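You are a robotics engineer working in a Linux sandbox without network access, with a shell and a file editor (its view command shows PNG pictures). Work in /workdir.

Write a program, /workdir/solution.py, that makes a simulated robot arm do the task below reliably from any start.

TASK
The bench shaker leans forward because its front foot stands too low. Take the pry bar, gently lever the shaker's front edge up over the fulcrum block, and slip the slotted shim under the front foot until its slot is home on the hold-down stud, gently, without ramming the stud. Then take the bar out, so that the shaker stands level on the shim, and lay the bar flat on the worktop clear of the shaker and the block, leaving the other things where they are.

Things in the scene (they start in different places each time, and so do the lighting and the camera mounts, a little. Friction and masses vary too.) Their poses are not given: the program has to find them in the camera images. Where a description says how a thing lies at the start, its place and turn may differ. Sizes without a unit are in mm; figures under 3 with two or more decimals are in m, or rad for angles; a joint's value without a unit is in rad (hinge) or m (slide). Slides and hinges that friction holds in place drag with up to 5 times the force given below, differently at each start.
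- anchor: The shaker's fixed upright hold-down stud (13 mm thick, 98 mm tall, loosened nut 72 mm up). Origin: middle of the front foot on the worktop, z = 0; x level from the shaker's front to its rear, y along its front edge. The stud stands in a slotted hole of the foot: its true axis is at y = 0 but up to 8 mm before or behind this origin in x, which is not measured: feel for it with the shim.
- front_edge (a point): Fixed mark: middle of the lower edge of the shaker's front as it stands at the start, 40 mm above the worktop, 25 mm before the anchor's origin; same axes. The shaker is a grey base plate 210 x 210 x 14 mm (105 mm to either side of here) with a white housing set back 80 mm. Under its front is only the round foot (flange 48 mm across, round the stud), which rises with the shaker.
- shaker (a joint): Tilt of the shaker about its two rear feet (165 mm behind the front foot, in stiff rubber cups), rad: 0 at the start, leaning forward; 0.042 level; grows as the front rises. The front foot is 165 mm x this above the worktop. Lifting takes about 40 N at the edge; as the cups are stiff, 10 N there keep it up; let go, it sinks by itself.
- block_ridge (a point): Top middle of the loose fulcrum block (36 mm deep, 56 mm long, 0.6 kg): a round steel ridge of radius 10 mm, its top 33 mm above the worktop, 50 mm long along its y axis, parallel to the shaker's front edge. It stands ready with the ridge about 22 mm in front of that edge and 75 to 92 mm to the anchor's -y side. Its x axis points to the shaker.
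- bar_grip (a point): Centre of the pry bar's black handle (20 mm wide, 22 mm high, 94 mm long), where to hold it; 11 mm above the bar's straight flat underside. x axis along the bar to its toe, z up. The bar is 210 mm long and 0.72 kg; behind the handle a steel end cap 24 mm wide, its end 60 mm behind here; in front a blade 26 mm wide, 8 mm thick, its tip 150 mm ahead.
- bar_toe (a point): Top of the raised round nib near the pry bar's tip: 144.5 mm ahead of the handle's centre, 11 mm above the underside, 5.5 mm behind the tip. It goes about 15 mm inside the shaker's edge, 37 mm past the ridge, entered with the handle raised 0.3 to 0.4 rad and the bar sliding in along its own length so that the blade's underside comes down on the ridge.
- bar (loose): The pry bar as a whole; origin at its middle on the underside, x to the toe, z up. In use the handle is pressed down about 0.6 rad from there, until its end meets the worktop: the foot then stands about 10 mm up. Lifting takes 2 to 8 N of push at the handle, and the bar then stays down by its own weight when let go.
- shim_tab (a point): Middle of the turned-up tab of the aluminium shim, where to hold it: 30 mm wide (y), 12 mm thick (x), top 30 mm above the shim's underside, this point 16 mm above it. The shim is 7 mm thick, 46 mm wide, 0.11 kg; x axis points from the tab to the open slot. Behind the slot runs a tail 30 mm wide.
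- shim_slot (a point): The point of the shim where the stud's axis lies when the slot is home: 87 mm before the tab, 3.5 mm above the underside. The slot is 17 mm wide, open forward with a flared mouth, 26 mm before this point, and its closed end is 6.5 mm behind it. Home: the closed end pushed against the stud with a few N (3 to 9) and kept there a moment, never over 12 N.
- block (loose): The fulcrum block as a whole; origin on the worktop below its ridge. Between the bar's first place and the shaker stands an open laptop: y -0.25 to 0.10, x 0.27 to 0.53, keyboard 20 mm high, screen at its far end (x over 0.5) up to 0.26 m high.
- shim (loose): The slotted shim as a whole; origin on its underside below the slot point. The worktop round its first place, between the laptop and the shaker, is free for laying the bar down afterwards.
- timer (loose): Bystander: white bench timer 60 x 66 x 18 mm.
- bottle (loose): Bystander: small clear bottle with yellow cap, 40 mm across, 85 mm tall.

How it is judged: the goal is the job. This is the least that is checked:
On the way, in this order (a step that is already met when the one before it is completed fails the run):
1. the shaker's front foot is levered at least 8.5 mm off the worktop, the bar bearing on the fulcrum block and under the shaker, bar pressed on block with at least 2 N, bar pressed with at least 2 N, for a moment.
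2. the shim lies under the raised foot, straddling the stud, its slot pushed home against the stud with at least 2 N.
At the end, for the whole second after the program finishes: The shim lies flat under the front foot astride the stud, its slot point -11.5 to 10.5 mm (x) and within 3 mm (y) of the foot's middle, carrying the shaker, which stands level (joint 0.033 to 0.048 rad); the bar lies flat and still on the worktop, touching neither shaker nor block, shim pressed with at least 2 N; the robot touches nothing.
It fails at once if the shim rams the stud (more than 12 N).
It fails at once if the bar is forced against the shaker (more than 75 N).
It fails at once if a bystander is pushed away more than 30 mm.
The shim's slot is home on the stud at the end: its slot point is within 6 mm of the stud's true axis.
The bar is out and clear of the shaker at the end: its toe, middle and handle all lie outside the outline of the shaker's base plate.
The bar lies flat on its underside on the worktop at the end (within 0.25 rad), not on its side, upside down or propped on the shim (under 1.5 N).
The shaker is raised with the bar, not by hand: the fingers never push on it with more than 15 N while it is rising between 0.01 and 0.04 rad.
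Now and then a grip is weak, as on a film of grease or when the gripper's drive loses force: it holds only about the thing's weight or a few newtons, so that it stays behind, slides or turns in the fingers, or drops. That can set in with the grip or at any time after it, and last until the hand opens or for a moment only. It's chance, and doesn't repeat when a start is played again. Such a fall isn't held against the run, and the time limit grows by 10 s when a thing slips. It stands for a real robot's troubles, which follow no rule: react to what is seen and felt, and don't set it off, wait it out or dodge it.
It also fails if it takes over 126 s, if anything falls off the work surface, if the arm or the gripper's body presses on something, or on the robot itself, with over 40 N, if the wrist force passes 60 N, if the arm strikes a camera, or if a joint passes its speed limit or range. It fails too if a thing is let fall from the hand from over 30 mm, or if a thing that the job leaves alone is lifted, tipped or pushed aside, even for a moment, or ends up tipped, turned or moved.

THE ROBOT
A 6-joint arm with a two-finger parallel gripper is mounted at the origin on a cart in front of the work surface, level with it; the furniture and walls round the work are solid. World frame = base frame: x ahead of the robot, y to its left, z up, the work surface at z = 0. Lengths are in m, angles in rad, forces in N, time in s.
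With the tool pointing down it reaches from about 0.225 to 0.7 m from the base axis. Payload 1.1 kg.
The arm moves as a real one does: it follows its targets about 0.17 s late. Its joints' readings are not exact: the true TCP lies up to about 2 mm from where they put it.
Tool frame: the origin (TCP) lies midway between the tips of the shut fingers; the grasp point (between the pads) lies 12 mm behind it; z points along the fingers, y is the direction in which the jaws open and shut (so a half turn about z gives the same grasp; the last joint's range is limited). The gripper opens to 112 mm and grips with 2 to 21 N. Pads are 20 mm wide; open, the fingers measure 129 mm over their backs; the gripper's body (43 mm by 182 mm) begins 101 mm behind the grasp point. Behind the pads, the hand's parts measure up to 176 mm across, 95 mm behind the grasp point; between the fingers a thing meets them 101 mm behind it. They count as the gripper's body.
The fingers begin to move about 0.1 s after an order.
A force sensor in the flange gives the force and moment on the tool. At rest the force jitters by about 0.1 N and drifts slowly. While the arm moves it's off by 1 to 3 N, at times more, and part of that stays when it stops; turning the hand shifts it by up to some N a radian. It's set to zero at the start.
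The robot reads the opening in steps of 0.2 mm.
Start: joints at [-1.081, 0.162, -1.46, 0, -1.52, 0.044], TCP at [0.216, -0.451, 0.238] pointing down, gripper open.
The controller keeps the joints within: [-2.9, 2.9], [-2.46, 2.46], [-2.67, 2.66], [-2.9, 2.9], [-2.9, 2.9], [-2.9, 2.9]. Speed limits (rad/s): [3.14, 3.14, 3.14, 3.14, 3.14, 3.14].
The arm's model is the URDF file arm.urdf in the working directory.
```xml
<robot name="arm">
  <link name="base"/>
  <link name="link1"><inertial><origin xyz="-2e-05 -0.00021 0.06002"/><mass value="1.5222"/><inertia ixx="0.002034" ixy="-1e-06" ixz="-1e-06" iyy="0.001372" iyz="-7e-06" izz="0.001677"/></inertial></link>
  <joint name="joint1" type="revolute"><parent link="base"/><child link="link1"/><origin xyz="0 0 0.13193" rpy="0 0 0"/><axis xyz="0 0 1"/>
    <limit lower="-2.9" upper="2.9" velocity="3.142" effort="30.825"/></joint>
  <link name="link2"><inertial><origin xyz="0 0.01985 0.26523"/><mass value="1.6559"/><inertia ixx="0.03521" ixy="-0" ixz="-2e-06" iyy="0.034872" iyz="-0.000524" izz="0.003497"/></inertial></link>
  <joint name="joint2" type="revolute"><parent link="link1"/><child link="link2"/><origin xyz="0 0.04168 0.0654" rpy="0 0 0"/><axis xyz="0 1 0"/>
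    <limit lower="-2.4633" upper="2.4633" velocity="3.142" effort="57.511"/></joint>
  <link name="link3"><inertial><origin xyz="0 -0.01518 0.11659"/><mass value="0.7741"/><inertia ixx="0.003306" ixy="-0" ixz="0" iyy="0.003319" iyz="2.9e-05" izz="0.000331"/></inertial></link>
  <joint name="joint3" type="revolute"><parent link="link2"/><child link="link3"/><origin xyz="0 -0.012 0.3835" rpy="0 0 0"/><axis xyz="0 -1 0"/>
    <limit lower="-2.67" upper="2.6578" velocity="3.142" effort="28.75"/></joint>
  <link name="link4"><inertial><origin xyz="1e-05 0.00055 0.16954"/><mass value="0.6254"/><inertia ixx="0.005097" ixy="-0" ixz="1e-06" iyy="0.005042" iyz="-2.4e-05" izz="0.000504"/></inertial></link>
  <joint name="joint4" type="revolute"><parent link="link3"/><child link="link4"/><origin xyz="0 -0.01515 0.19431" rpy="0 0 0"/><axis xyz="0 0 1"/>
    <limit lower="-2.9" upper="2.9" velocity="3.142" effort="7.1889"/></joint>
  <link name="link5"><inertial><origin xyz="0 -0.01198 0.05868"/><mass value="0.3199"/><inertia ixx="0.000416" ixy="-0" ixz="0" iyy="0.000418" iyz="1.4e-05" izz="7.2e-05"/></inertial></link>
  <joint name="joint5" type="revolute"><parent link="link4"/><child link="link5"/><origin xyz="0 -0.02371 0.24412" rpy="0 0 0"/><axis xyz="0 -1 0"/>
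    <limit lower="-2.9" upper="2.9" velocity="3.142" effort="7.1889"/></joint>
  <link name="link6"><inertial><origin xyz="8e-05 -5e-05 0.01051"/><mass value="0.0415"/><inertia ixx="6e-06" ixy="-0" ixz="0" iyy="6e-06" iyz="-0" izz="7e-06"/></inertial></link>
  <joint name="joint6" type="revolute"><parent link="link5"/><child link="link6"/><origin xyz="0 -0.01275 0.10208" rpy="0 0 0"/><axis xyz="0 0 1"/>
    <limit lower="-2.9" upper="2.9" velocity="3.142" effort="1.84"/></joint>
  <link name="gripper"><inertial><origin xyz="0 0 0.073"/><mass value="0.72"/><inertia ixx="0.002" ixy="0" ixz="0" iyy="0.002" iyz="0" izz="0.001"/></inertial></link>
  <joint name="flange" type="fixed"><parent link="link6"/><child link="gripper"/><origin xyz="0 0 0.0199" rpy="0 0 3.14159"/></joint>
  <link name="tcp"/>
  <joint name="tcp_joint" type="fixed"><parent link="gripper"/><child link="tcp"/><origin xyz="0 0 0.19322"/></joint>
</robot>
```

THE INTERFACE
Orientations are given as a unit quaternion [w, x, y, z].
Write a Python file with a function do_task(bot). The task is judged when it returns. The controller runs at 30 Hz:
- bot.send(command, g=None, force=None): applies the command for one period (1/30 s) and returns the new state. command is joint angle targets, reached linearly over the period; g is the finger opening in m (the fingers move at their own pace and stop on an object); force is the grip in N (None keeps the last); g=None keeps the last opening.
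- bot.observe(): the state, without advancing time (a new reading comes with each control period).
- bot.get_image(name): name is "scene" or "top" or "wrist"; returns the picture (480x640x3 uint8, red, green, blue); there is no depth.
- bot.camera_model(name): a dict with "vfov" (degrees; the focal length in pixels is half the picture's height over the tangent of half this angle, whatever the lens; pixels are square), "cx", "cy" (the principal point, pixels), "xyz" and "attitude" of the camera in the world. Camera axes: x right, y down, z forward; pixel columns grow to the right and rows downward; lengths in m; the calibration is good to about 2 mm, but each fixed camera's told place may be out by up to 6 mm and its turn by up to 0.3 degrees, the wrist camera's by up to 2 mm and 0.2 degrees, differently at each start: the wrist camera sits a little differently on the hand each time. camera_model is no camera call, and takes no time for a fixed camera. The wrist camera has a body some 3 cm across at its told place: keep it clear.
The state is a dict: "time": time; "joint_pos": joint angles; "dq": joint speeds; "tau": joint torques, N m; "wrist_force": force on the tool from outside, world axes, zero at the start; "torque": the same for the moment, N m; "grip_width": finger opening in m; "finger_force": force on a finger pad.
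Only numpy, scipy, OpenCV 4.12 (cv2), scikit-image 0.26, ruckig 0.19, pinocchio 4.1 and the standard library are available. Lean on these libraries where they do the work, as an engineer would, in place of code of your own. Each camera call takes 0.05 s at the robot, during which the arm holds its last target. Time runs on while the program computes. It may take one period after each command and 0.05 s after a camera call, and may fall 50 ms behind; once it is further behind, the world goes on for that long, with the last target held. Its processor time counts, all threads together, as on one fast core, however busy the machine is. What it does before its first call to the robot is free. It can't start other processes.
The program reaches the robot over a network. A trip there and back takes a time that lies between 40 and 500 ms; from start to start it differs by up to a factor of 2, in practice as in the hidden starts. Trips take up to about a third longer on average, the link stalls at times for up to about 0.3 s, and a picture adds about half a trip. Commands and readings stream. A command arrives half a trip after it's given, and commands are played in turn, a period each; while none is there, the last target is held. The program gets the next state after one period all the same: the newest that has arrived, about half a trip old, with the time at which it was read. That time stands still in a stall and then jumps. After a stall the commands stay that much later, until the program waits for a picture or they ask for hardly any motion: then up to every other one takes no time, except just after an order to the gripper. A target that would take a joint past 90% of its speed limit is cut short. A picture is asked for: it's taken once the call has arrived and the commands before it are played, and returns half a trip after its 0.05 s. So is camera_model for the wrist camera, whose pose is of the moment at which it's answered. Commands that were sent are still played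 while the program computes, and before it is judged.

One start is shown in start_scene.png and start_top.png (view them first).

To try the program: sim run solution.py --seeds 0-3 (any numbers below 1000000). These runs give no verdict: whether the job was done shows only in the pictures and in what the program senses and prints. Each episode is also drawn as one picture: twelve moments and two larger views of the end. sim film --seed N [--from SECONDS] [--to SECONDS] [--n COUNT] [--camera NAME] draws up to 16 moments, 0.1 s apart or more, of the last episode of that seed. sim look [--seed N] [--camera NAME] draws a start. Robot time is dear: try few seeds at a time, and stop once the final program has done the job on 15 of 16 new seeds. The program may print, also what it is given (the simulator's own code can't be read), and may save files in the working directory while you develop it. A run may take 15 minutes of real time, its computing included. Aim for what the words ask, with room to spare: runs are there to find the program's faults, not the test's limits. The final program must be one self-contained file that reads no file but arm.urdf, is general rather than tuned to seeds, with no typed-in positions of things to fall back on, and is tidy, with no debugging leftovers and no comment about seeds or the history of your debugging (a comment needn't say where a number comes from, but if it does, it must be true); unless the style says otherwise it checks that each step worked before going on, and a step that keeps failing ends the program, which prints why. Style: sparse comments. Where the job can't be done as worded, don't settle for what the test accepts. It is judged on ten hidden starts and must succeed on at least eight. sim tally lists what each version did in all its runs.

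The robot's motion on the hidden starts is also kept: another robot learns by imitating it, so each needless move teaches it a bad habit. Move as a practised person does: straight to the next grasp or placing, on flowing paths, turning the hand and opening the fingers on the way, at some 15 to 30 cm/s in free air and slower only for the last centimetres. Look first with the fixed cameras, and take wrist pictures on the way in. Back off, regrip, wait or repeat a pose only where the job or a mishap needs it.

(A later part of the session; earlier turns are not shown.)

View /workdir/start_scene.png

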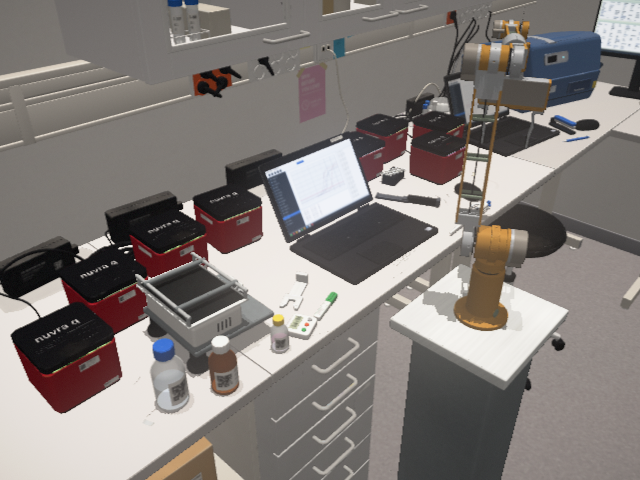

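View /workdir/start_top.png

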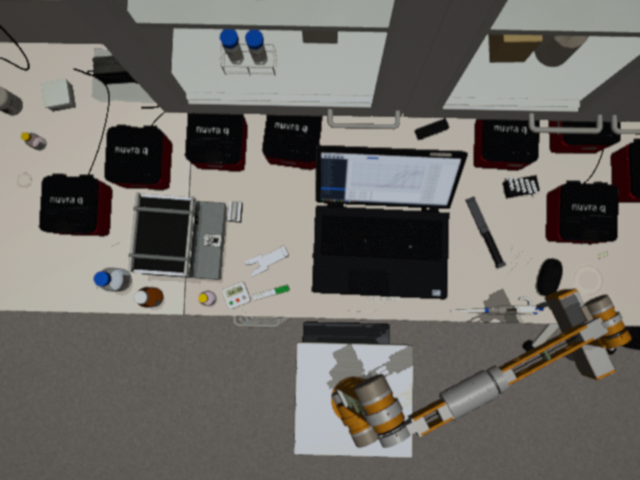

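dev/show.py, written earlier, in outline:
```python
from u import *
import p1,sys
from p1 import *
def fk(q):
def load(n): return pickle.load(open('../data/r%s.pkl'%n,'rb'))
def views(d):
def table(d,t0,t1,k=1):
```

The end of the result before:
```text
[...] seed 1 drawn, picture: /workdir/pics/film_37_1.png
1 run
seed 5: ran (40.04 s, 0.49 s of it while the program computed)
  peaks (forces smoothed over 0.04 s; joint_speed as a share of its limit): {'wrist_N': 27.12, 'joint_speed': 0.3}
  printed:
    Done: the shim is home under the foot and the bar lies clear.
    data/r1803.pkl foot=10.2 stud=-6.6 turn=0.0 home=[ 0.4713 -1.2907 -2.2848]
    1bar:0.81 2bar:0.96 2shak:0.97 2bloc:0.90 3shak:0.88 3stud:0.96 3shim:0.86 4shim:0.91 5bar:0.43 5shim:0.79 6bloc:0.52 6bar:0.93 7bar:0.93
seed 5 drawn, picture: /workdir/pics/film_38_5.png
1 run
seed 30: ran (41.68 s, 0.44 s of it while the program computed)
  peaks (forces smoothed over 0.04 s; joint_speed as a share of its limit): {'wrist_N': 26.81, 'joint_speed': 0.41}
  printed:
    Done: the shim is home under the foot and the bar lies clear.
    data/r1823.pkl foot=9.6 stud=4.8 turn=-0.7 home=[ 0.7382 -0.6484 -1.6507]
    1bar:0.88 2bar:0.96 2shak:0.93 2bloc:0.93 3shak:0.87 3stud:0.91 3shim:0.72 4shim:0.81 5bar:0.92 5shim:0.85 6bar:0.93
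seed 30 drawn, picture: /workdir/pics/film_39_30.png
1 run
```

```bash
cd /workdir/dev; python3 show.py 1803; cp ../pics/a.png ../pics/c.png; python3 show.py 1783; python3 -c "
from show import *
d=load(1783); m=d['marks']; table(d,10.6,16,3); print(); table(d,18.6,19.8,2); print()
for n in (1783,1803,1823):
  d=load(n); t=[x for k,x in d['marks'] if k=='check_shim'][0]; table(d,t-3.2,t+.5,4); print()"
```

View /workdir/pics/b.png

View /workdir/pics/c.png

View /workdir/pics/film_39_30.png

```text
find_bar 0.8
  v1 BAR 0.81 [ 0.4086 -0.3215 -0.0001  0.0469 -0.    ] rel [ 0.0045 -0.0067 -0.0001  0.0156 -0.    ]
take 3.2
bring_bar 5.3
  v2 BAR 0.95 [ 0.4661  0.1825  0.0724  1.5389 -0.1133] rel [-0.0002 -0.001  -0.0023 -0.0034 -0.0146]
  v2 BAR 0.96 [ 0.4659  0.1829  0.0703  1.5374 -0.1271] rel [ 0.     -0.0008  0.0016 -0.0049 -0.0284]
  v2 BAR 0.85 [0.4666 0.1804 0.0773 1.553  0.0183] rel [-0.0022 -0.0016  0.0026  0.0107 -0.033 ]
  v2 BAR 0.88 [ 0.4658  0.1808  0.0699  1.5365 -0.1442] rel [-0.0028 -0.0007 -0.0042 -0.0056  0.1045]
  v2 SHAKER_DOWN 0.97 [ 0.4377  0.3841 -0.0006  1.5569 -0.    ] rel [ 0.0046 -0.0043 -0.0006  0.0158 -0.    ]
  v2 BLOCK 0.90 [ 0.5226  0.3376 -0.0008  1.5191  0.    ] rel [-0.0453 -0.0855 -0.0001 -0.0378  0.    ]
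enter 9.2
press 11.3
open_hand 15.2
inspect 15.3
  v3 SHAKER_UP 0.73 [ 0.4333  0.3835 -0.0004  1.5683 -0.    ] rel [-0.0007  0.0044  0.0002  0.0114  0.    ]
  v3 SHAKER_UP 0.88 [ 0.433   0.3822 -0.0004  1.5533 -0.    ] rel [-0.002   0.0046  0.0052 -0.0036  0.    ]
  v3 SHAKER_UP 0.62 [ 0.4367  0.3843 -0.0085  1.5536  0.    ] rel [ 0.0002  0.001   0.0021 -0.0033  0.    ]
  v3 STUD 0.96 [ 0.4328  0.3755 -0.0006  1.5533  0.    ] rel [-0.0066  0.0001  0.      0.      0.    ]
  -> inspect 0.010212774580265132
  timer [-0.0551  0.1551  0.0006 -2.8761 -0.    ]
  v3 SHIM 0.86 [ 0.4269  0.2977 -0.0015  1.6348  0.    ] rel [-0.0846  0.0046 -0.0009  0.0814  0.    ]
take 17.3
line_up 19.7
  v4 SHIM 0.91 [ 0.4335  0.3354 -0.0013  1.5381  0.003 ] rel [-0.0001 -0.0042 -0.001  -0.0203  0.0025]
  -> line_up 0.0
push_home 21.1
open_hand 26.3
check_shim 26.4
  v5 BAR 0.43 [ 0.5213  0.2344  0.0134  1.5294 -0.1664] rel [ 0.0028 -0.0041  0.0017  0.01    0.0336]
  v5 SHIM 0.79 [ 0.4362  0.3743 -0.0013  1.4944  0.    ] rel [-0.0012 -0.0033 -0.0007 -0.059   0.    ]
find_bar 28.4
  v6 BLOCK 0.52 [ 0.5199  0.3363 -0.0002  1.5173  0.    ] rel [-0.0443 -0.0876  0.0004 -0.036   0.    ]
  v6 BAR 0.93 [ 0.522   0.2363  0.013   1.5604 -0.1587] rel [ 0.0088 -0.0074  0.0006  0.0423  0.0411]
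  v6 BAR 0.73 [ 0.5231  0.2488  0.0265  1.5723 -0.0511] rel [ 0.0215 -0.0079 -0.0015  0.0549 -0.0012]
  v6 BAR 0.71 [0.5239 0.2459 0.038  1.5806 0.082 ] rel [ 0.0173 -0.0088 -0.0035  0.063  -0.0178]
  v6 BAR 0.87 [ 0.5218  0.2348  0.0074  1.5608 -0.0991] rel [ 0.0029 -0.0045  0.0074  0.0416 -0.0991]
  v6 BAR 0.92 [ 0.5219  0.2357  0.0108  1.5606 -0.1333] rel [ 0.0038 -0.0046  0.0008  0.0414 -0.1333]
  v6 BAR 0.78 [ 0.5223  0.249   0.0189  1.5642 -0.0683] rel [ 0.0171 -0.0042 -0.0011  0.0451 -0.0683]
  v6 BAR 0.93 [ 0.522   0.2362  0.0129  1.5605 -0.1566] rel [-0.0001  0.     -0.0001  0.0001  0.0021]
  v6 BAR 0.93 [ 0.522   0.2362  0.0128  1.5605 -0.1561] rel [-0.      0.     -0.0001 -0.      0.0006]
  v6 BAR 0.93 [ 0.522   0.2362  0.0128  1.5605 -0.156 ] rel [-0.     -0.     -0.      0.      0.0001]
resting_place 29.7
  -> resting_place [ 0.498   0.209  -0.      0.8533 -0.    ]
take 29.7
open_hand 36.5
  v7 BAR 0.93 [0.498  0.2048 0.001  0.859  0.0188] rel [-0.0032 -0.0028  0.0017  0.0056  0.0188]
find_bar 0.5
  v1 BAR 0.89 [ 0.3804 -0.3648  0.0004  0.3357 -0.    ] rel [ 0.0015 -0.0162  0.0004  0.0179 -0.    ]
take 2.8
bring_bar 4.8
  v2 BAR 0.92 [ 0.4876  0.2147  0.0742  1.6168 -0.1028] rel [-0.0014  0.0005 -0.0006 -0.0007 -0.0036]
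  v2 BAR 0.92 [ 0.4874  0.2151  0.0719  1.6154 -0.1177] rel [-0.0012  0.0007  0.0031 -0.002  -0.0186]
  v2 BAR 0.61 [0.4882 0.2137 0.0784 1.6299 0.0354] rel [-0.0026 -0.0001  0.0034  0.0125 -0.0155]
  v2 BAR 0.92 [ 0.4874  0.215   0.0729  1.616  -0.1108] rel [-0.0015  0.0006 -0.0017 -0.0014  0.1383]
  v2 SHAKER_DOWN 0.96 [ 0.4499  0.4006 -0.0011  1.6239 -0.    ] rel [-0.009  -0.0066 -0.0011  0.0093 -0.    ]
  v2 BLOCK 0.91 [ 0.5302  0.3594 -0.0009  1.6303  0.    ] rel [-0.0454 -0.078   0.0002  0.0064  0.    ]
enter 8.7
press 10.8
open_hand 14.6
inspect 14.8
  v3 SHAKER_UP 0.88 [ 0.4463  0.3996 -0.0007  1.6214 -0.    ] rel [-0.0008  0.0037  0.0004 -0.0024 -0.    ]
  v3 SHAKER_UP 0.88 [ 0.4463  0.3996 -0.0007  1.6214 -0.    ] rel [-0.0008  0.0037  0.0054 -0.0025 -0.    ]
  v3 SHAKER_UP 0.61 [ 0.4466  0.398  -0.0007  1.6385  0.    ] rel [-0.0024  0.0034  0.0104  0.0146  0.    ]
  v3 STUD 0.91 [ 0.4462  0.3978 -0.0011  1.6214  0.    ] rel [-0.0018  0.0002  0.      0.      0.    ]
  -> inspect 0.01038301596755295
  timer [-0.0648  0.173   0.0011 -2.7866 -0.    ]
  v3 SHIM 0.92 [ 0.3769  0.2682 -0.0011  1.815   0.    ] rel [-0.1276  0.0759  0.      0.1936  0.    ]
take 16.6
line_up 19.0
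let_go 19.4
open_hand 19.7
inspect 20.7
  v4 SHAKER_UP 0.85 [ 0.4507  0.3991 -0.0009  1.6231  0.    ] rel [-0.0007 -0.0044  0.0003  0.0017  0.    ]
  v4 SHAKER_UP 0.85 [ 0.4507  0.3991 -0.0009  1.6226  0.    ] rel [-0.0007 -0.0044  0.0053  0.0012  0.    ]
  v4 SHAKER_UP 0.62 [ 0.4466  0.4017 -0.0111  1.623   0.    ] rel [ 0.0021 -0.0005 -0.      0.0016  0.    ]
  v4 STUD 0.90 [ 0.4502  0.3974 -0.0011  1.6231  0.    ] rel [-0.0016  0.0006  0.      0.      0.    ]
  -> inspect 0.010248798696679485
  timer [-0.0649  0.1727  0.0011 -2.79    0.    ]
  v4 SHIM 0.89 [ 0.3816  0.2707 -0.001   1.8143  0.    ] rel [-0.1246  0.0758  0.0002  0.1913  0.    ]
take 22.2
line_up 24.6
  v5 SHIM 0.91 [ 0.4481  0.3592 -0.0013  1.6529  0.0029] rel [ 0.0025  0.0024 -0.0005  0.0252  0.0009]
  -> line_up 0.0
push_home 26.3
open_hand 31.5
check_shim 31.6
  v6 BAR 0.89 [ 0.542   0.2562  0.0137  1.6664 -0.1656] rel [ 0.0024 -0.0057  0.0026  0.0354  0.0343]
  v6 SHIM 0.85 [ 0.4499  0.3968 -0.0016  1.6677 -0.    ] rel [-0.0006  0.0009 -0.0004  0.0446 -0.    ]
resting_place 33.4
  -> resting_place [0.5235 0.1946 0.     1.0231 0.    ]
take 33.4
open_hand 39.5
  v7 BAR 0.94 [0.5256 0.1947 0.0034 1.0289 0.0145] rel [ 0.0012 -0.0017  0.0045  0.0058  0.0145]
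10.62 [ 535.24  268.15   78.21 1629.95  152.49] [-1.12 14.74 -6.71] [-2.74  8.09 -7.72] [0.45 0.03 0.09] 19.8 21.0
10.75 [ 535.00  273.02   76.16 1630.35  153.00] [-0.89 10.19 -4.80] [-3.42  8.27 -7.49] [0.47 0.06 0.08] 19.8 21.0
10.85 [ 534.70  276.81   74.58 1630.82  153.33] [-0.59  6.36 -3.30] [-4.03  8.98 -6.60] [0.50 0.05 0.07] 19.8 21.0
10.93 [ 534.55  279.61   73.39 1631.07  153.56] [-0.41  3.05 -3.18] [-3.54  8.34 -6.71] [0.51 0.06 0.09] 19.8 21.0
11.06 [ 534.35  282.40   72.17 1631.28  153.82] [-0.15 -0.95 -4.60] [-3.98  8.57 -6.72] [0.54 0.07 0.08] 19.8 21.0
11.16 [ 534.34  283.10   71.85 1631.36  153.87] [-0.05 -3.03 -7.55] [-3.49  8.50 -7.14] [0.54 0.09 0.07] 19.8 21.0
11.25 [ 534.64  283.75   71.55 1631.13  150.68] [ -0.27  -4.92 -10.57] [-3.55  8.10 -6.79] [0.41 0.09 0.08] 19.8 21.0
11.34 [ 535.31  284.87   69.46 1632.35  135.86] [ -0.88  -7.14 -11.86] [-3.42  9.66 -6.71] [0.57 0.01 0.09] 19.8 21.0
11.46 [ 534.93  283.58   66.64 1628.05  102.00] [ -0.45  -6.78 -12.65] [-3.32  8.76 -6.12] [0.58 0.05 0.07] 19.8 21.0
11.55 [ 534.96  281.76   64.16 1628.06   68.95] [ -0.44  -5.56 -13.24] [-3.75  8.35 -4.91] [0.51 0.06 0.08] 19.8 21.0
11.66 [ 535.13  280.01   60.86 1627.77   27.10] [ -0.59  -4.14 -12.05] [-4.02  7.72 -5.35] [0.43 0.05 0.10] 19.8 21.0
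11.76 [ 535.26  278.68   57.66 1627.85  -11.69] [ -0.70  -3.09 -10.73] [-3.12  8.29 -4.88] [0.42 0.07 0.09] 19.8 21.0
11.86 [ 535.48  277.49   54.68 1627.49  -43.70] [-0.90 -2.16 -9.63] [-4.16  8.15 -4.08] [0.32 0.05 0.09] 19.8 21.0
11.95 [ 535.58  276.77   52.17 1627.97  -67.88] [-0.99 -1.67 -9.00] [-3.05  7.71 -4.10] [ 0.30 -0.01  0.07] 19.8 21.0
12.05 [ 535.54  276.12   49.92 1628.59  -87.87] [-0.94 -1.24 -8.69] [-2.75  7.62 -4.30] [ 0.23 -0.06  0.06] 19.8 21.0
12.15 [ 535.38  275.61   47.95 1629.25 -104.53] [-0.77 -0.96 -8.90] [-3.07  7.79 -4.48] [ 0.19 -0.08  0.04] 19.8 21.0
12.26 [ 535.20  275.12   45.77 1629.56 -121.34] [-0.57 -0.71 -9.43] [-3.22  8.34 -3.77] [ 0.16 -0.08  0.05] 19.8 21.0
12.35 [ 535.23  274.96   44.57 1630.21 -135.42] [ -0.59  -0.77 -11.19] [-3.11  7.35 -1.92] [ 0.07 -0.00  0.06] 19.8 21.0
12.45 [ 535.23  275.01   44.05 1630.80 -149.53] [ -0.58  -1.00 -13.67] [-3.30  7.68  0.96] [-0.16 -0.06  0.00] 19.8 21.0
12.55 [ 535.37  275.09   43.63 1632.19 -161.46] [ -0.71  -1.22 -16.24] [-4.42  7.21  5.53] [-0.21  0.26  0.08] 19.8 21.0
12.62 [ 535.71  275.13   43.01 1634.08 -167.15] [ -1.04  -1.34 -18.62] [-5.76  6.39  8.06] [-0.21  0.50  0.18] 19.8 21.0
12.76 [ 536.57  275.20   41.89 1640.82 -172.51] [ -1.90  -1.37 -20.50] [-6.85  5.81 10.68] [0.01 0.74 0.28] 19.8 21.0
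12.86 [ 536.95  275.23   41.30 1642.64 -174.23] [ -2.30  -1.26 -22.91] [-7.78  4.84 12.47] [0.07 0.99 0.42] 19.8 21.0
12.94 [ 537.70  275.28   40.36 1642.92 -175.47] [ -3.06  -1.08 -24.91] [-7.02  4.92 13.60] [0.13 1.02 0.46] 19.8 21.0
13.06 [ 538.67  275.32   38.20 1643.65 -176.32] [ -4.04  -0.91 -25.16] [-7.77  4.57 14.79] [0.17 1.01 0.52] 19.8 21.1
13.15 [ 539.29  275.30   36.15 1643.69 -176.75] [ -4.67  -0.82 -24.67] [-7.67  4.78 15.17] [0.16 1.03 0.54] 20.0 21.1
13.25 [ 539.71  275.02   33.57 1643.14 -176.91] [ -5.09  -0.54 -23.30] [-7.04  4.98 15.48] [0.15 1.07 0.56] 20.0 21.1
13.34 [ 539.85  274.68   30.82 1642.40 -176.79] [ -5.23  -0.20 -21.75] [-7.16  4.38 15.31] [0.17 1.07 0.57] 20.0 21.1
13.45 [ 539.91  274.37   27.87 1641.61 -176.58] [ -5.29   0.11 -20.00] [-7.71  3.75 15.15] [0.15 1.05 0.55] 20.0 21.1
13.56 [ 539.93  274.21   25.73 1641.35 -176.40] [ -5.30   0.27 -19.06] [-7.64  4.49 14.64] [0.12 1.04 0.56] 20.0 21.1
13.65 [ 539.91  274.13   24.36 1641.27 -176.33] [ -5.29   0.35 -18.89] [-7.32  4.40 14.65] [0.13 1.04 0.56] 20.0 21.1
13.74 [ 539.94  274.08   23.15 1641.08 -176.31] [ -5.31   0.40 -18.88] [-7.26  4.20 14.70] [0.14 1.04 0.56] 20.0 21.1
13.86 [ 539.96  274.03   21.66 1641.12 -176.23] [ -5.33   0.45 -18.59] [-7.45  4.74 13.76] [0.13 1.01 0.58] 20.0 21.1
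13.95 [ 539.94  274.01   20.49 1641.09 -176.19] [ -5.31   0.47 -18.62] [-8.03  4.72 13.65] [0.12 1.03 0.56] 20.0 21.1
14.04 [ 539.95  274.00   19.33 1641.05 -176.17] [ -5.33   0.48 -18.66] [-7.55  4.14 15.28] [0.15 1.02 0.56] 20.0 21.1
14.12 [ 540.04  273.99   19.28 1641.24 -176.42] [ -5.41   0.49 -19.72] [-8.68  3.79 16.87] [0.13 1.24 0.61] 20.0 21.1
14.25 [ 540.21  274.00   19.19 1641.97 -176.63] [ -5.59   0.48 -20.24] [-10.15   3.17  20.22] [0.04 1.52 0.68] 20.0 21.1
14.35 [ 540.48  273.99   19.16 1642.68 -176.89] [ -5.85   0.49 -19.35] [-10.99   2.50  22.00] [0.02 1.70 0.76] 20.0 21.2
14.44 [ 540.81  273.97   19.13 1643.56 -177.17] [ -6.18   0.50 -12.00] [-12.11   2.25  23.13] [0.00 1.85 0.82] 20.0 21.3
14.56 [ 541.32  274.00   19.08 1643.92 -177.54] [-6.70  0.48 -5.51] [-12.30   2.24  24.78] [-0.05  1.92  0.87] 20.0 21.3
14.62 [ 541.43  273.98   19.05 1644.25 -177.57] [-6.81  0.49 -4.85] [-12.40   1.80  25.21] [-0.06  1.95  0.89] 20.0 21.3
14.75 [ 541.41  273.97   19.14 1644.25 -177.64] [-6.78  0.51 -4.94] [-9.74  2.92 19.71] [0.01 1.45 0.79] 20.0 21.3
14.85 [ 540.72  273.83   19.36 1642.00 -176.81] [-6.09  0.65 -4.74] [-4.53  6.25 10.24] [0.18 0.28 0.49] 20.0 21.1
14.95 [ 539.40  273.45   19.43 1635.84 -176.02] [-4.78  1.02 -1.77] [-3.77  6.98  6.97] [0.31 0.06 0.21] 20.0 20.8
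15.03 [ 539.34  273.30   18.68 1630.41 -175.29] [-4.71  1.18  6.83] [-3.05  6.20  1.19] [-0.07 -0.04  0.08] 21.4 0.0
15.13 [ 536.67  272.30   17.33 1628.15 -172.31] [-2.04  2.17 20.33] [-3.21  6.87  1.06] [-0.05 -0.02  0.08] 33.6 0.0
15.24 [ 536.03  272.26   16.62 1627.83 -171.22] [-1.62  2.24 34.87] [-2.91  7.33  0.41] [-0.07 -0.04  0.08] 46.6 0.0
15.36 [ 533.86  272.28   16.54 1628.82 -168.88] [-2.47  2.43 48.32] [-2.92  6.71  0.59] [-0.06 -0.03  0.08] 49.6 0.0
15.44 [ 531.80  272.14   19.08 1629.71 -166.75] [-10.52   3.32  57.67] [-3.43  6.62  0.58] [-0.09  0.02  0.08] 49.9 0.0
15.53 [ 532.38  273.00   28.82 1630.47 -167.27] [-29.18   3.79  58.15] [-3.95  7.73  0.19] [-0.08  0.00  0.09] 50.1 0.0
15.65 [ 533.37  274.08   45.48 1630.96 -169.30] [-52.57   4.34  50.78] [-4.02  7.36  0.06] [-0.06 -0.01  0.09] 50.1 0.0
15.75 [ 531.40  274.45   59.79 1631.09 -172.60] [-71.84   5.53  44.85] [-3.52  8.06 -1.27] [-0.09 -0.01  0.08] 50.1 0.0
15.86 [ 526.34  276.99   75.78 1628.88 -187.70] [-81.84   4.10  34.80] [-2.57  7.32  0.62] [-0.03 -0.16  0.06] 50.1 0.0
15.96 [ 509.97  278.04   87.09 1627.79 -204.92] [-72.35   3.55  26.22] [-2.96  6.61  1.76] [-0.09 -0.04  0.08] 50.1 0.0

18.60 [ 397.79  186.26    8.44 1813.86 -249.76] [-0.55  0.47 -1.44] [-4.34  6.59  0.92] [-0.12 -0.04  0.08] 50.1 0.0
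18.66 [ 397.70  186.38    7.74 1814.12 -249.82] [-0.46  0.34 -0.74] [-3.88  6.37  1.06] [-0.11 -0.03  0.07] 50.1 0.0
18.73 [ 397.63  186.54    7.34 1814.46 -249.88] [-0.39  0.19 -0.34] [-3.80  5.97  1.11] [-0.11 -0.03  0.07] 47.8 0.0
18.80 [ 397.56  186.64    7.20 1814.68 -249.93] [-0.32  0.08 -0.20] [-3.84  6.26  0.95] [-0.12 -0.03  0.07] 40.8 0.0
18.85 [ 397.52  186.70    7.16 1814.80 -249.94] [-0.28  0.03 -0.16] [-3.54  6.57  1.26] [-0.11 -0.03  0.08] 34.5 0.0
18.93 [ 397.59  186.73    7.17 1814.02 -249.91] [-0.35 -0.00 -0.17] [-3.98  6.08  1.80] [-0.12 -0.02  0.08] 29.8 20.9
18.99 [ 397.59  186.73    7.16 1814.07 -249.91] [-0.35 -0.00 -0.16] [-3.75  6.27  1.32] [-0.10 -0.06  0.06] 29.8 20.9
19.06 [ 397.58  186.73    7.15 1814.11 -249.89] [-0.32  0.01 -0.09] [-3.90  6.16  1.33] [-0.13 -0.06  0.07] 29.8 20.9
19.13 [ 397.53  186.80    7.13 1811.26 -250.00] [-0.01  0.28  0.24] [-3.91  6.09  1.41] [-0.10 -0.05  0.08] 30.1 7.5
19.20 [ 397.55  186.80    7.13 1811.68 -249.96] [1.10 1.89 0.81] [-3.92  6.28  1.54] [-0.08 -0.07  0.05] 30.1 6.5
19.26 [ 397.57  186.81    7.14 1811.65 -249.93] [3.31 5.20 1.35] [-3.89  5.93  1.29] [-0.10 -0.08  0.06] 30.1 6.5
19.32 [ 397.56  186.80    7.14 1811.70 -249.96] [5.05 7.84 1.60] [-3.87  6.15  1.35] [-0.09 -0.07  0.07] 30.1 6.5
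19.40 [ 397.56  186.80    7.14 1812.38 -249.95] [5.42 8.38 1.65] [-3.50  6.25  1.19] [-0.11 -0.10  0.04] 30.1 6.5
19.45 [ 397.47  186.82    7.13 1812.59 -249.94] [4.80 7.27 1.44] [-3.57  5.73  1.48] [-0.11 -0.10  0.05] 30.1 6.5
19.53 [ 397.11  187.22    6.92 1811.80 -249.91] [2.59 2.91 0.87] [-3.34  5.47  1.64] [-0.13 -0.12  0.06] 30.1 6.5
19.59 [ 396.68  188.24    6.49 1809.37 -249.89] [ 1.11 -1.08  0.72] [-4.35  5.31  1.30] [-0.18 -0.03  0.09] 30.1 6.5
19.66 [ 397.41  190.37    6.51 1810.15 -250.07] [ 0.15 -3.57  0.62] [-5.37  6.17  0.95] [-0.14 -0.03  0.09] 30.1 6.5
19.74 [ 399.25  193.07    6.96 1804.28 -250.06] [-1.69 -6.27  0.18] [-4.36  5.82  0.48] [-0.16 -0.05  0.08] 30.1 6.5
19.80 [ 399.85  194.44    7.38 1804.31 -250.11] [-2.30 -7.64 -0.24] [-3.24  5.74  0.51] [-0.14 -0.07  0.07] 30.1 6.5

28.41 [ 455.24  306.44    7.47 1599.48 -249.73] [0.29 1.34 0.16] [-3.72  6.13 -0.02] [-0.23  0.17  0.20] 29.8 21.0
28.54 [ 455.22  306.85    7.47 1599.30 -249.74] [0.29 1.33 0.16] [-4.11  5.62  0.27] [-0.23  0.19  0.23] 29.8 21.0
28.68 [ 455.20  307.25    7.45 1599.21 -249.72] [0.29 1.33 0.18] [-4.25  6.07  0.08] [-0.24  0.21  0.23] 29.8 21.0
28.81 [ 455.19  307.68    7.45 1599.16 -249.75] [0.28 1.30 0.18] [-4.15  5.92  0.13] [-0.25  0.23  0.25] 29.8 21.0
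28.95 [ 455.18  308.07    7.46 1599.12 -249.74] [0.27 1.31 0.17] [-4.46  6.35  0.03] [-0.26  0.26  0.27] 29.8 21.0
29.07 [ 455.18  308.44    7.47 1599.09 -249.76] [0.24 1.34 0.16] [-4.32  6.46 -0.07] [-0.26  0.28  0.28] 29.8 21.0
29.20 [ 455.17  308.88    7.47 1598.99 -249.79] [0.24 1.29 0.16] [-4.56  6.33  0.18] [-0.25  0.29  0.30] 29.8 21.0
29.33 [ 455.16  309.27    7.48 1598.98 -249.81] [0.23 1.30 0.15] [-4.79  5.99 -0.03] [-0.27  0.31  0.31] 29.8 21.0
29.48 [ 455.15  309.69    7.48 1598.95 -249.79] [0.21 1.28 0.15] [-4.97  6.31  0.10] [-0.26  0.32  0.33] 29.8 21.0
29.61 [ 455.15  310.07    7.50 1598.91 -249.82] [0.19 1.30 0.12] [-4.71  6.17  0.39] [-0.26  0.35  0.34] 29.8 21.0
29.74 [ 455.12  310.45    7.49 1598.92 -249.80] [0.20 1.32 0.14] [-5.13  6.24  0.16] [-0.27  0.37  0.36] 29.8 21.0
29.88 [ 455.12  310.93    7.50 1598.86 -249.84] [0.18 1.24 0.13] [-5.15  6.36  0.10] [-0.27  0.37  0.36] 29.8 21.0
30.02 [ 455.12  311.34    7.51 1598.83 -249.85] [0.16 1.23 0.12] [-5.32  6.10 -0.13] [-0.28  0.39  0.36] 29.8 21.0
30.14 [ 455.10  311.70    7.51 1598.82 -249.84] [0.16 1.27 0.12] [-5.58  6.02  0.21] [-0.28  0.41  0.38] 29.8 21.0
30.26 [ 455.10  311.79    7.47 1598.93 -249.43] [0.14 1.58 0.16] [-5.74  5.37  0.43] [-0.38  0.43  0.38] 29.8 21.1
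30.41 [ 455.11  311.82    7.40 1598.78 -249.00] [0.10 1.95 0.23] [-5.63  4.77  0.86] [-0.53  0.46  0.43] 29.8 21.1
30.54 [ 455.15  311.80    7.34 1598.47 -248.83] [0.04 2.37 0.29] [-5.83  4.35  1.01] [-0.56  0.53  0.47] 29.8 21.1
30.68 [ 455.16  311.83    7.25 1598.09 -248.70] [0.02 2.74 0.38] [-6.21  4.11  1.04] [-0.61  0.62  0.54] 29.8 21.1
30.81 [ 455.19  311.81    7.17 1597.70 -248.50] [-0.03  3.15  0.46] [-6.86  3.62  1.65] [-0.66  0.72  0.60] 29.8 21.2
30.93 [ 455.20  311.84    7.15 1597.59 -248.14] [0.06 1.17 0.48] [-6.79  2.28  1.99] [-0.90  0.75  0.63] 29.8 21.2
31.07 [ 455.21  311.88    7.14 1597.69 -247.65] [0.03 1.33 0.49] [-7.07  1.72  2.37] [-0.99  0.77  0.66] 29.8 21.2
31.20 [ 455.25  311.86    7.14 1597.67 -247.56] [-0.00  1.34  0.49] [-7.11  1.79  2.68] [-0.99  0.80  0.67] 29.8 21.2
31.34 [ 455.26  311.87    7.13 1598.21 -247.63] [-0.01  1.34  0.50] [-7.34  1.77  2.42] [-0.95  0.79  0.67] 29.8 21.2
31.48 [ 455.28  311.87    7.14 1598.29 -247.63] [-0.03  1.34  0.49] [-7.27  2.09  2.44] [-0.94  0.78  0.66] 29.8 21.2
31.61 [ 455.26  311.87    7.13 1598.29 -247.63] [-0.02  1.34  0.50] [-7.31  1.59  2.45] [-0.94  0.77  0.66] 29.8 21.2
31.74 [ 455.28  311.87    7.14 1598.28 -247.63] [-0.03  1.34  1.48] [-7.15  1.60  2.37] [-0.95  0.78  0.66] 29.8 21.2
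31.88 [ 457.96  313.88    7.86 1582.32 -252.86] [-2.71 -0.67  7.89] [-2.71  6.88  0.56] [-0.16 -0.03 -0.02] 32.2 0.0
32.00 [ 458.80  316.52    9.78 1589.80 -257.53] [-3.56 -3.31 21.32] [-3.16  6.68  0.94] [-0.10 -0.06  0.07] 46.1 0.0

23.19 [ 430.95  286.08    8.10 1569.83 -250.98] [-1.45  1.61 -0.42] [ 1.98 -6.45 -2.03] [-0.74 -0.37  0.01] 29.8 21.0
23.30 [ 430.91  286.34    8.15 1569.72 -250.86] [-1.40  1.75 -0.48] [ 2.10 -6.83 -2.01] [-0.76 -0.44 -0.04] 29.8 21.0
23.45 [ 430.85  286.71    8.17 1569.65 -250.75] [-1.33  1.78 -0.50] [ 2.95 -6.97 -2.04] [-0.76 -0.53 -0.09] 29.8 21.1
23.60 [ 430.80  287.14    8.18 1569.73 -250.67] [-1.29  1.75 -0.51] [ 2.97 -7.21 -1.83] [-0.79 -0.62 -0.15] 29.8 21.1
23.73 [ 430.78  287.52    8.19 1569.76 -250.66] [-1.25  1.77 -0.52] [ 3.27 -7.48 -2.02] [-0.81 -0.69 -0.21] 29.8 21.1
23.86 [ 430.74  287.94    8.18 1569.83 -250.64] [-1.21  1.75 -0.50] [ 3.71 -7.40 -1.90] [-0.84 -0.77 -0.25] 29.8 21.1
23.99 [ 430.70  288.39    8.17 1569.92 -250.59] [-1.16  1.70 -0.49] [ 4.45 -7.66 -1.90] [-0.84 -0.85 -0.30] 29.8 21.1
24.13 [ 430.67  288.86    8.15 1570.02 -250.57] [-1.12  1.63 -0.48] [ 4.29 -7.95 -2.04] [-0.87 -0.92 -0.35] 29.8 21.2
24.26 [ 430.65  289.23    8.14 1570.05 -250.54] [-1.09  1.66 -0.46] [ 4.94 -7.71 -1.87] [-0.88 -1.00 -0.40] 29.8 21.2
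24.38 [ 430.63  289.58    8.13 1570.14 -250.52] [-1.07  1.71 -0.45] [ 4.94 -7.90 -2.11] [-0.90 -1.07 -0.44] 29.8 21.2
24.52 [ 430.60  290.03    8.10 1570.14 -250.47] [-1.03  1.66 -0.42] [ 5.42 -7.74 -1.82] [-0.90 -1.11 -0.47] 29.8 21.2
24.66 [ 430.61  290.40    8.11 1570.15 -250.44] [-1.04  1.69 -0.43] [ 5.39 -7.72 -2.11] [-0.92 -1.11 -0.47] 29.8 21.2
24.77 [ 430.62  290.70    8.10 1570.17 -250.40] [-1.04  1.79 -0.42] [ 5.46 -7.67 -2.01] [-0.91 -1.14 -0.48] 29.8 21.2
24.90 [ 430.61  291.09    8.10 1570.17 -250.40] [-1.03  1.80 -0.42] [ 5.83 -8.00 -1.75] [-0.92 -1.14 -0.48] 29.8 21.2
25.06 [ 430.65  291.51    8.11 1570.13 -250.38] [-1.05  1.78 -0.43] [ 5.67 -7.53 -2.40] [-0.91 -1.14 -0.49] 29.8 21.2
25.18 [ 430.66  291.74    8.08 1570.21 -250.07] [-1.06  1.95 -0.40] [ 5.95 -8.43 -1.70] [-0.98 -1.15 -0.47] 29.8 21.2
25.33 [ 430.66  291.75    8.01 1570.18 -249.56] [-1.05  2.34 -0.33] [ 5.92 -8.83 -1.35] [-1.07 -1.11 -0.44] 29.8 21.2
25.46 [ 430.67  291.76    7.98 1570.08 -249.20] [-1.08  1.11 -0.31] [ 5.34 -9.14 -1.24] [-1.12 -1.10 -0.44] 29.8 21.2
25.57 [ 430.67  291.78    7.95 1570.03 -248.78] [-1.08  1.29 -0.28] [ 5.47 -9.71 -0.85] [-1.19 -1.08 -0.42] 29.8 21.2
25.72 [ 430.67  291.79    7.91 1569.94 -248.30] [-1.08  1.48 -0.23] [  5.47 -10.38  -0.51] [-1.25 -1.05 -0.43] 29.8 21.2
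25.87 [ 430.67  291.79    7.86 1569.88 -247.98] [-1.07  1.68 -0.19] [  5.18 -10.67  -0.40] [-1.31 -1.03 -0.42] 29.8 21.2
25.97 [ 430.66  291.80    7.87 1569.90 -247.99] [-1.06  1.87 -0.19] [  5.28 -10.64  -0.35] [-1.29 -1.04 -0.41] 29.8 21.2
26.12 [ 430.66  291.79    7.86 1569.84 -247.98] [-1.06  2.08 -0.18] [  5.11 -10.67  -0.40] [-1.29 -1.04 -0.41] 29.8 21.2
26.27 [ 430.67  291.80    7.88 1569.87 -248.00] [-1.06  2.27 -0.20] [  5.12 -10.61  -0.62] [-1.30 -1.04 -0.43] 29.8 21.2
26.38 [ 430.66  291.79    7.87 1569.87 -247.98] [-1.05  2.28 -0.19] [  5.30 -10.59  -0.48] [-1.30 -1.04 -0.40] 29.8 21.2
26.52 [ 430.66  291.79    7.86 1569.87 -247.97] [-1.05  2.28  0.82] [  5.44 -10.75  -0.62] [-1.29 -1.04 -0.41] 29.8 21.2
26.67 [ 430.67  291.80    7.87 1569.87 -247.99] [-1.06  2.27  7.93] [  5.32 -10.45  -0.50] [-1.29 -1.03 -0.41] 29.8 21.2
26.76 [ 429.37  292.05    7.80 1579.04 -248.08] [ 0.24  2.02 23.35] [ 2.07 -7.42 -0.19] [-0.56 -0.15  0.20] 30.8 0.0

26.38 [ 424.40  261.28    7.65 1609.42 -248.72] [-0.87  1.31  0.04] [ 1.38 -3.33 -1.49] [-0.20 -0.09  0.07] 29.8 20.9
26.52 [ 424.57  261.70    7.65 1611.62 -249.52] [-1.05  1.30  0.03] [ 1.83 -2.95 -1.62] [-0.23 -0.14  0.03] 29.8 20.9
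26.65 [ 424.52  261.85    7.76 1611.56 -249.74] [-1.00  1.54 -0.08] [ 2.16 -2.91 -1.81] [-0.24 -0.19 -0.01] 29.8 20.9
26.77 [ 424.50  261.95    7.81 1611.50 -249.85] [-0.99  1.85 -0.13] [ 2.12 -3.00 -1.57] [-0.25 -0.21 -0.02] 29.8 21.0
26.93 [ 424.46  262.11    7.82 1611.02 -249.87] [-0.95  2.09 -0.13] [ 2.06 -3.30 -1.62] [-0.24 -0.23 -0.02] 29.8 21.0
27.05 [ 424.40  262.62    7.88 1610.94 -249.96] [-0.91  1.97 -0.20] [ 2.12 -2.41 -1.69] [-0.24 -0.28 -0.05] 29.8 21.0
27.17 [ 424.37  263.18    7.92 1611.07 -250.05] [-0.88  1.82 -0.24] [ 2.57 -3.27 -1.60] [-0.26 -0.31 -0.09] 29.8 21.0
27.32 [ 424.33  263.84    7.98 1611.20 -250.14] [-0.84  1.56 -0.30] [ 2.73 -3.28 -1.86] [-0.26 -0.38 -0.14] 29.8 21.0
27.44 [ 424.29  264.30    8.00 1611.29 -250.19] [-0.81  1.49 -0.32] [ 3.08 -3.59 -1.31] [-0.28 -0.43 -0.17] 29.8 21.0
27.59 [ 424.26  264.79    8.02 1611.31 -250.25] [-0.79  1.40 -0.33] [ 3.27 -3.57 -1.30] [-0.29 -0.48 -0.20] 29.8 21.1
27.73 [ 424.23  265.19    8.01 1611.35 -250.27] [-0.77  1.41 -0.33] [ 3.48 -3.63 -1.73] [-0.31 -0.52 -0.23] 29.8 21.1
27.84 [ 424.20  265.53    8.00 1611.34 -250.29] [-0.74  1.47 -0.32] [ 3.91 -3.51 -1.47] [-0.30 -0.56 -0.26] 29.8 21.1
27.98 [ 424.17  265.93    7.99 1611.32 -250.31] [-0.72  1.46 -0.31] [ 4.01 -3.97 -1.68] [-0.30 -0.61 -0.28] 29.8 21.1
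28.09 [ 424.14  266.29    7.98 1611.32 -250.33] [-0.69  1.51 -0.30] [ 4.08 -3.79 -1.54] [-0.32 -0.65 -0.31] 29.8 21.1
28.25 [ 424.09  266.78    7.96 1611.38 -250.35] [-0.65  1.42 -0.28] [ 4.56 -3.67 -1.28] [-0.33 -0.70 -0.35] 29.8 21.2
28.38 [ 424.05  267.19    7.95 1611.33 -250.39] [-0.62  1.41 -0.27] [ 4.63 -3.79 -1.35] [-0.34 -0.74 -0.38] 29.8 21.2
28.52 [ 424.04  267.49    7.93 1611.29 -250.29] [-0.61  1.51 -0.25] [ 4.79 -4.20 -1.00] [-0.41 -0.78 -0.40] 29.8 21.2
28.66 [ 424.02  267.51    7.87 1611.40 -249.69] [-0.60  1.89 -0.19] [ 4.87 -5.08 -1.12] [-0.52 -0.81 -0.41] 29.8 21.2
28.77 [ 424.00  267.52    7.81 1611.32 -249.32] [-0.57  1.08 -0.13] [ 5.24 -5.70 -0.71] [-0.61 -0.82 -0.41] 29.8 21.2
28.91 [ 423.98  267.56    7.73 1611.19 -248.85] [-0.55  1.25 -0.04] [ 5.25 -6.77 -0.41] [-0.78 -0.84 -0.43] 29.8 21.2
29.05 [ 423.97  267.57    7.67 1611.10 -248.35] [-0.54  1.44  0.01] [ 5.23 -7.21  0.15] [-0.87 -0.81 -0.42] 29.8 21.2
29.18 [ 423.97  267.58    7.66 1611.04 -248.22] [-0.54  1.43  0.02] [ 4.77 -7.53  0.16] [-0.89 -0.83 -0.40] 29.8 21.2
29.31 [ 423.97  267.57    7.66 1611.05 -248.21] [-0.54  1.43  0.02] [ 4.92 -7.60  0.23] [-0.88 -0.84 -0.41] 29.8 21.2
29.44 [ 423.96  267.57    7.65 1611.05 -248.20] [-0.53  1.44  0.04] [ 4.82 -7.39  0.01] [-0.88 -0.83 -0.41] 29.8 21.2
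29.58 [ 423.96  267.58    7.65 1611.05 -248.21] [-0.53  1.42  0.05] [ 4.91 -7.39 -0.23] [-0.88 -0.83 -0.41] 29.8 21.2
29.68 [ 423.96  267.57    7.66 1611.05 -248.21] [-0.53  1.43  2.01] [ 5.06 -7.53  0.03] [-0.90 -0.83 -0.41] 29.8 21.2
29.86 [ 420.79  268.84    7.29 1625.93 -248.85] [ 2.64  0.16 11.70] [ 0.83 -3.15 -1.03] [-0.11 -0.10  0.16] 32.9 0.2
29.99 [ 417.43  273.47    7.27 1623.47 -252.32] [ 6.01 -4.47 28.43] [ 1.14 -3.57 -0.56] [-0.10 -0.00  0.13] 47.3 0.0
```

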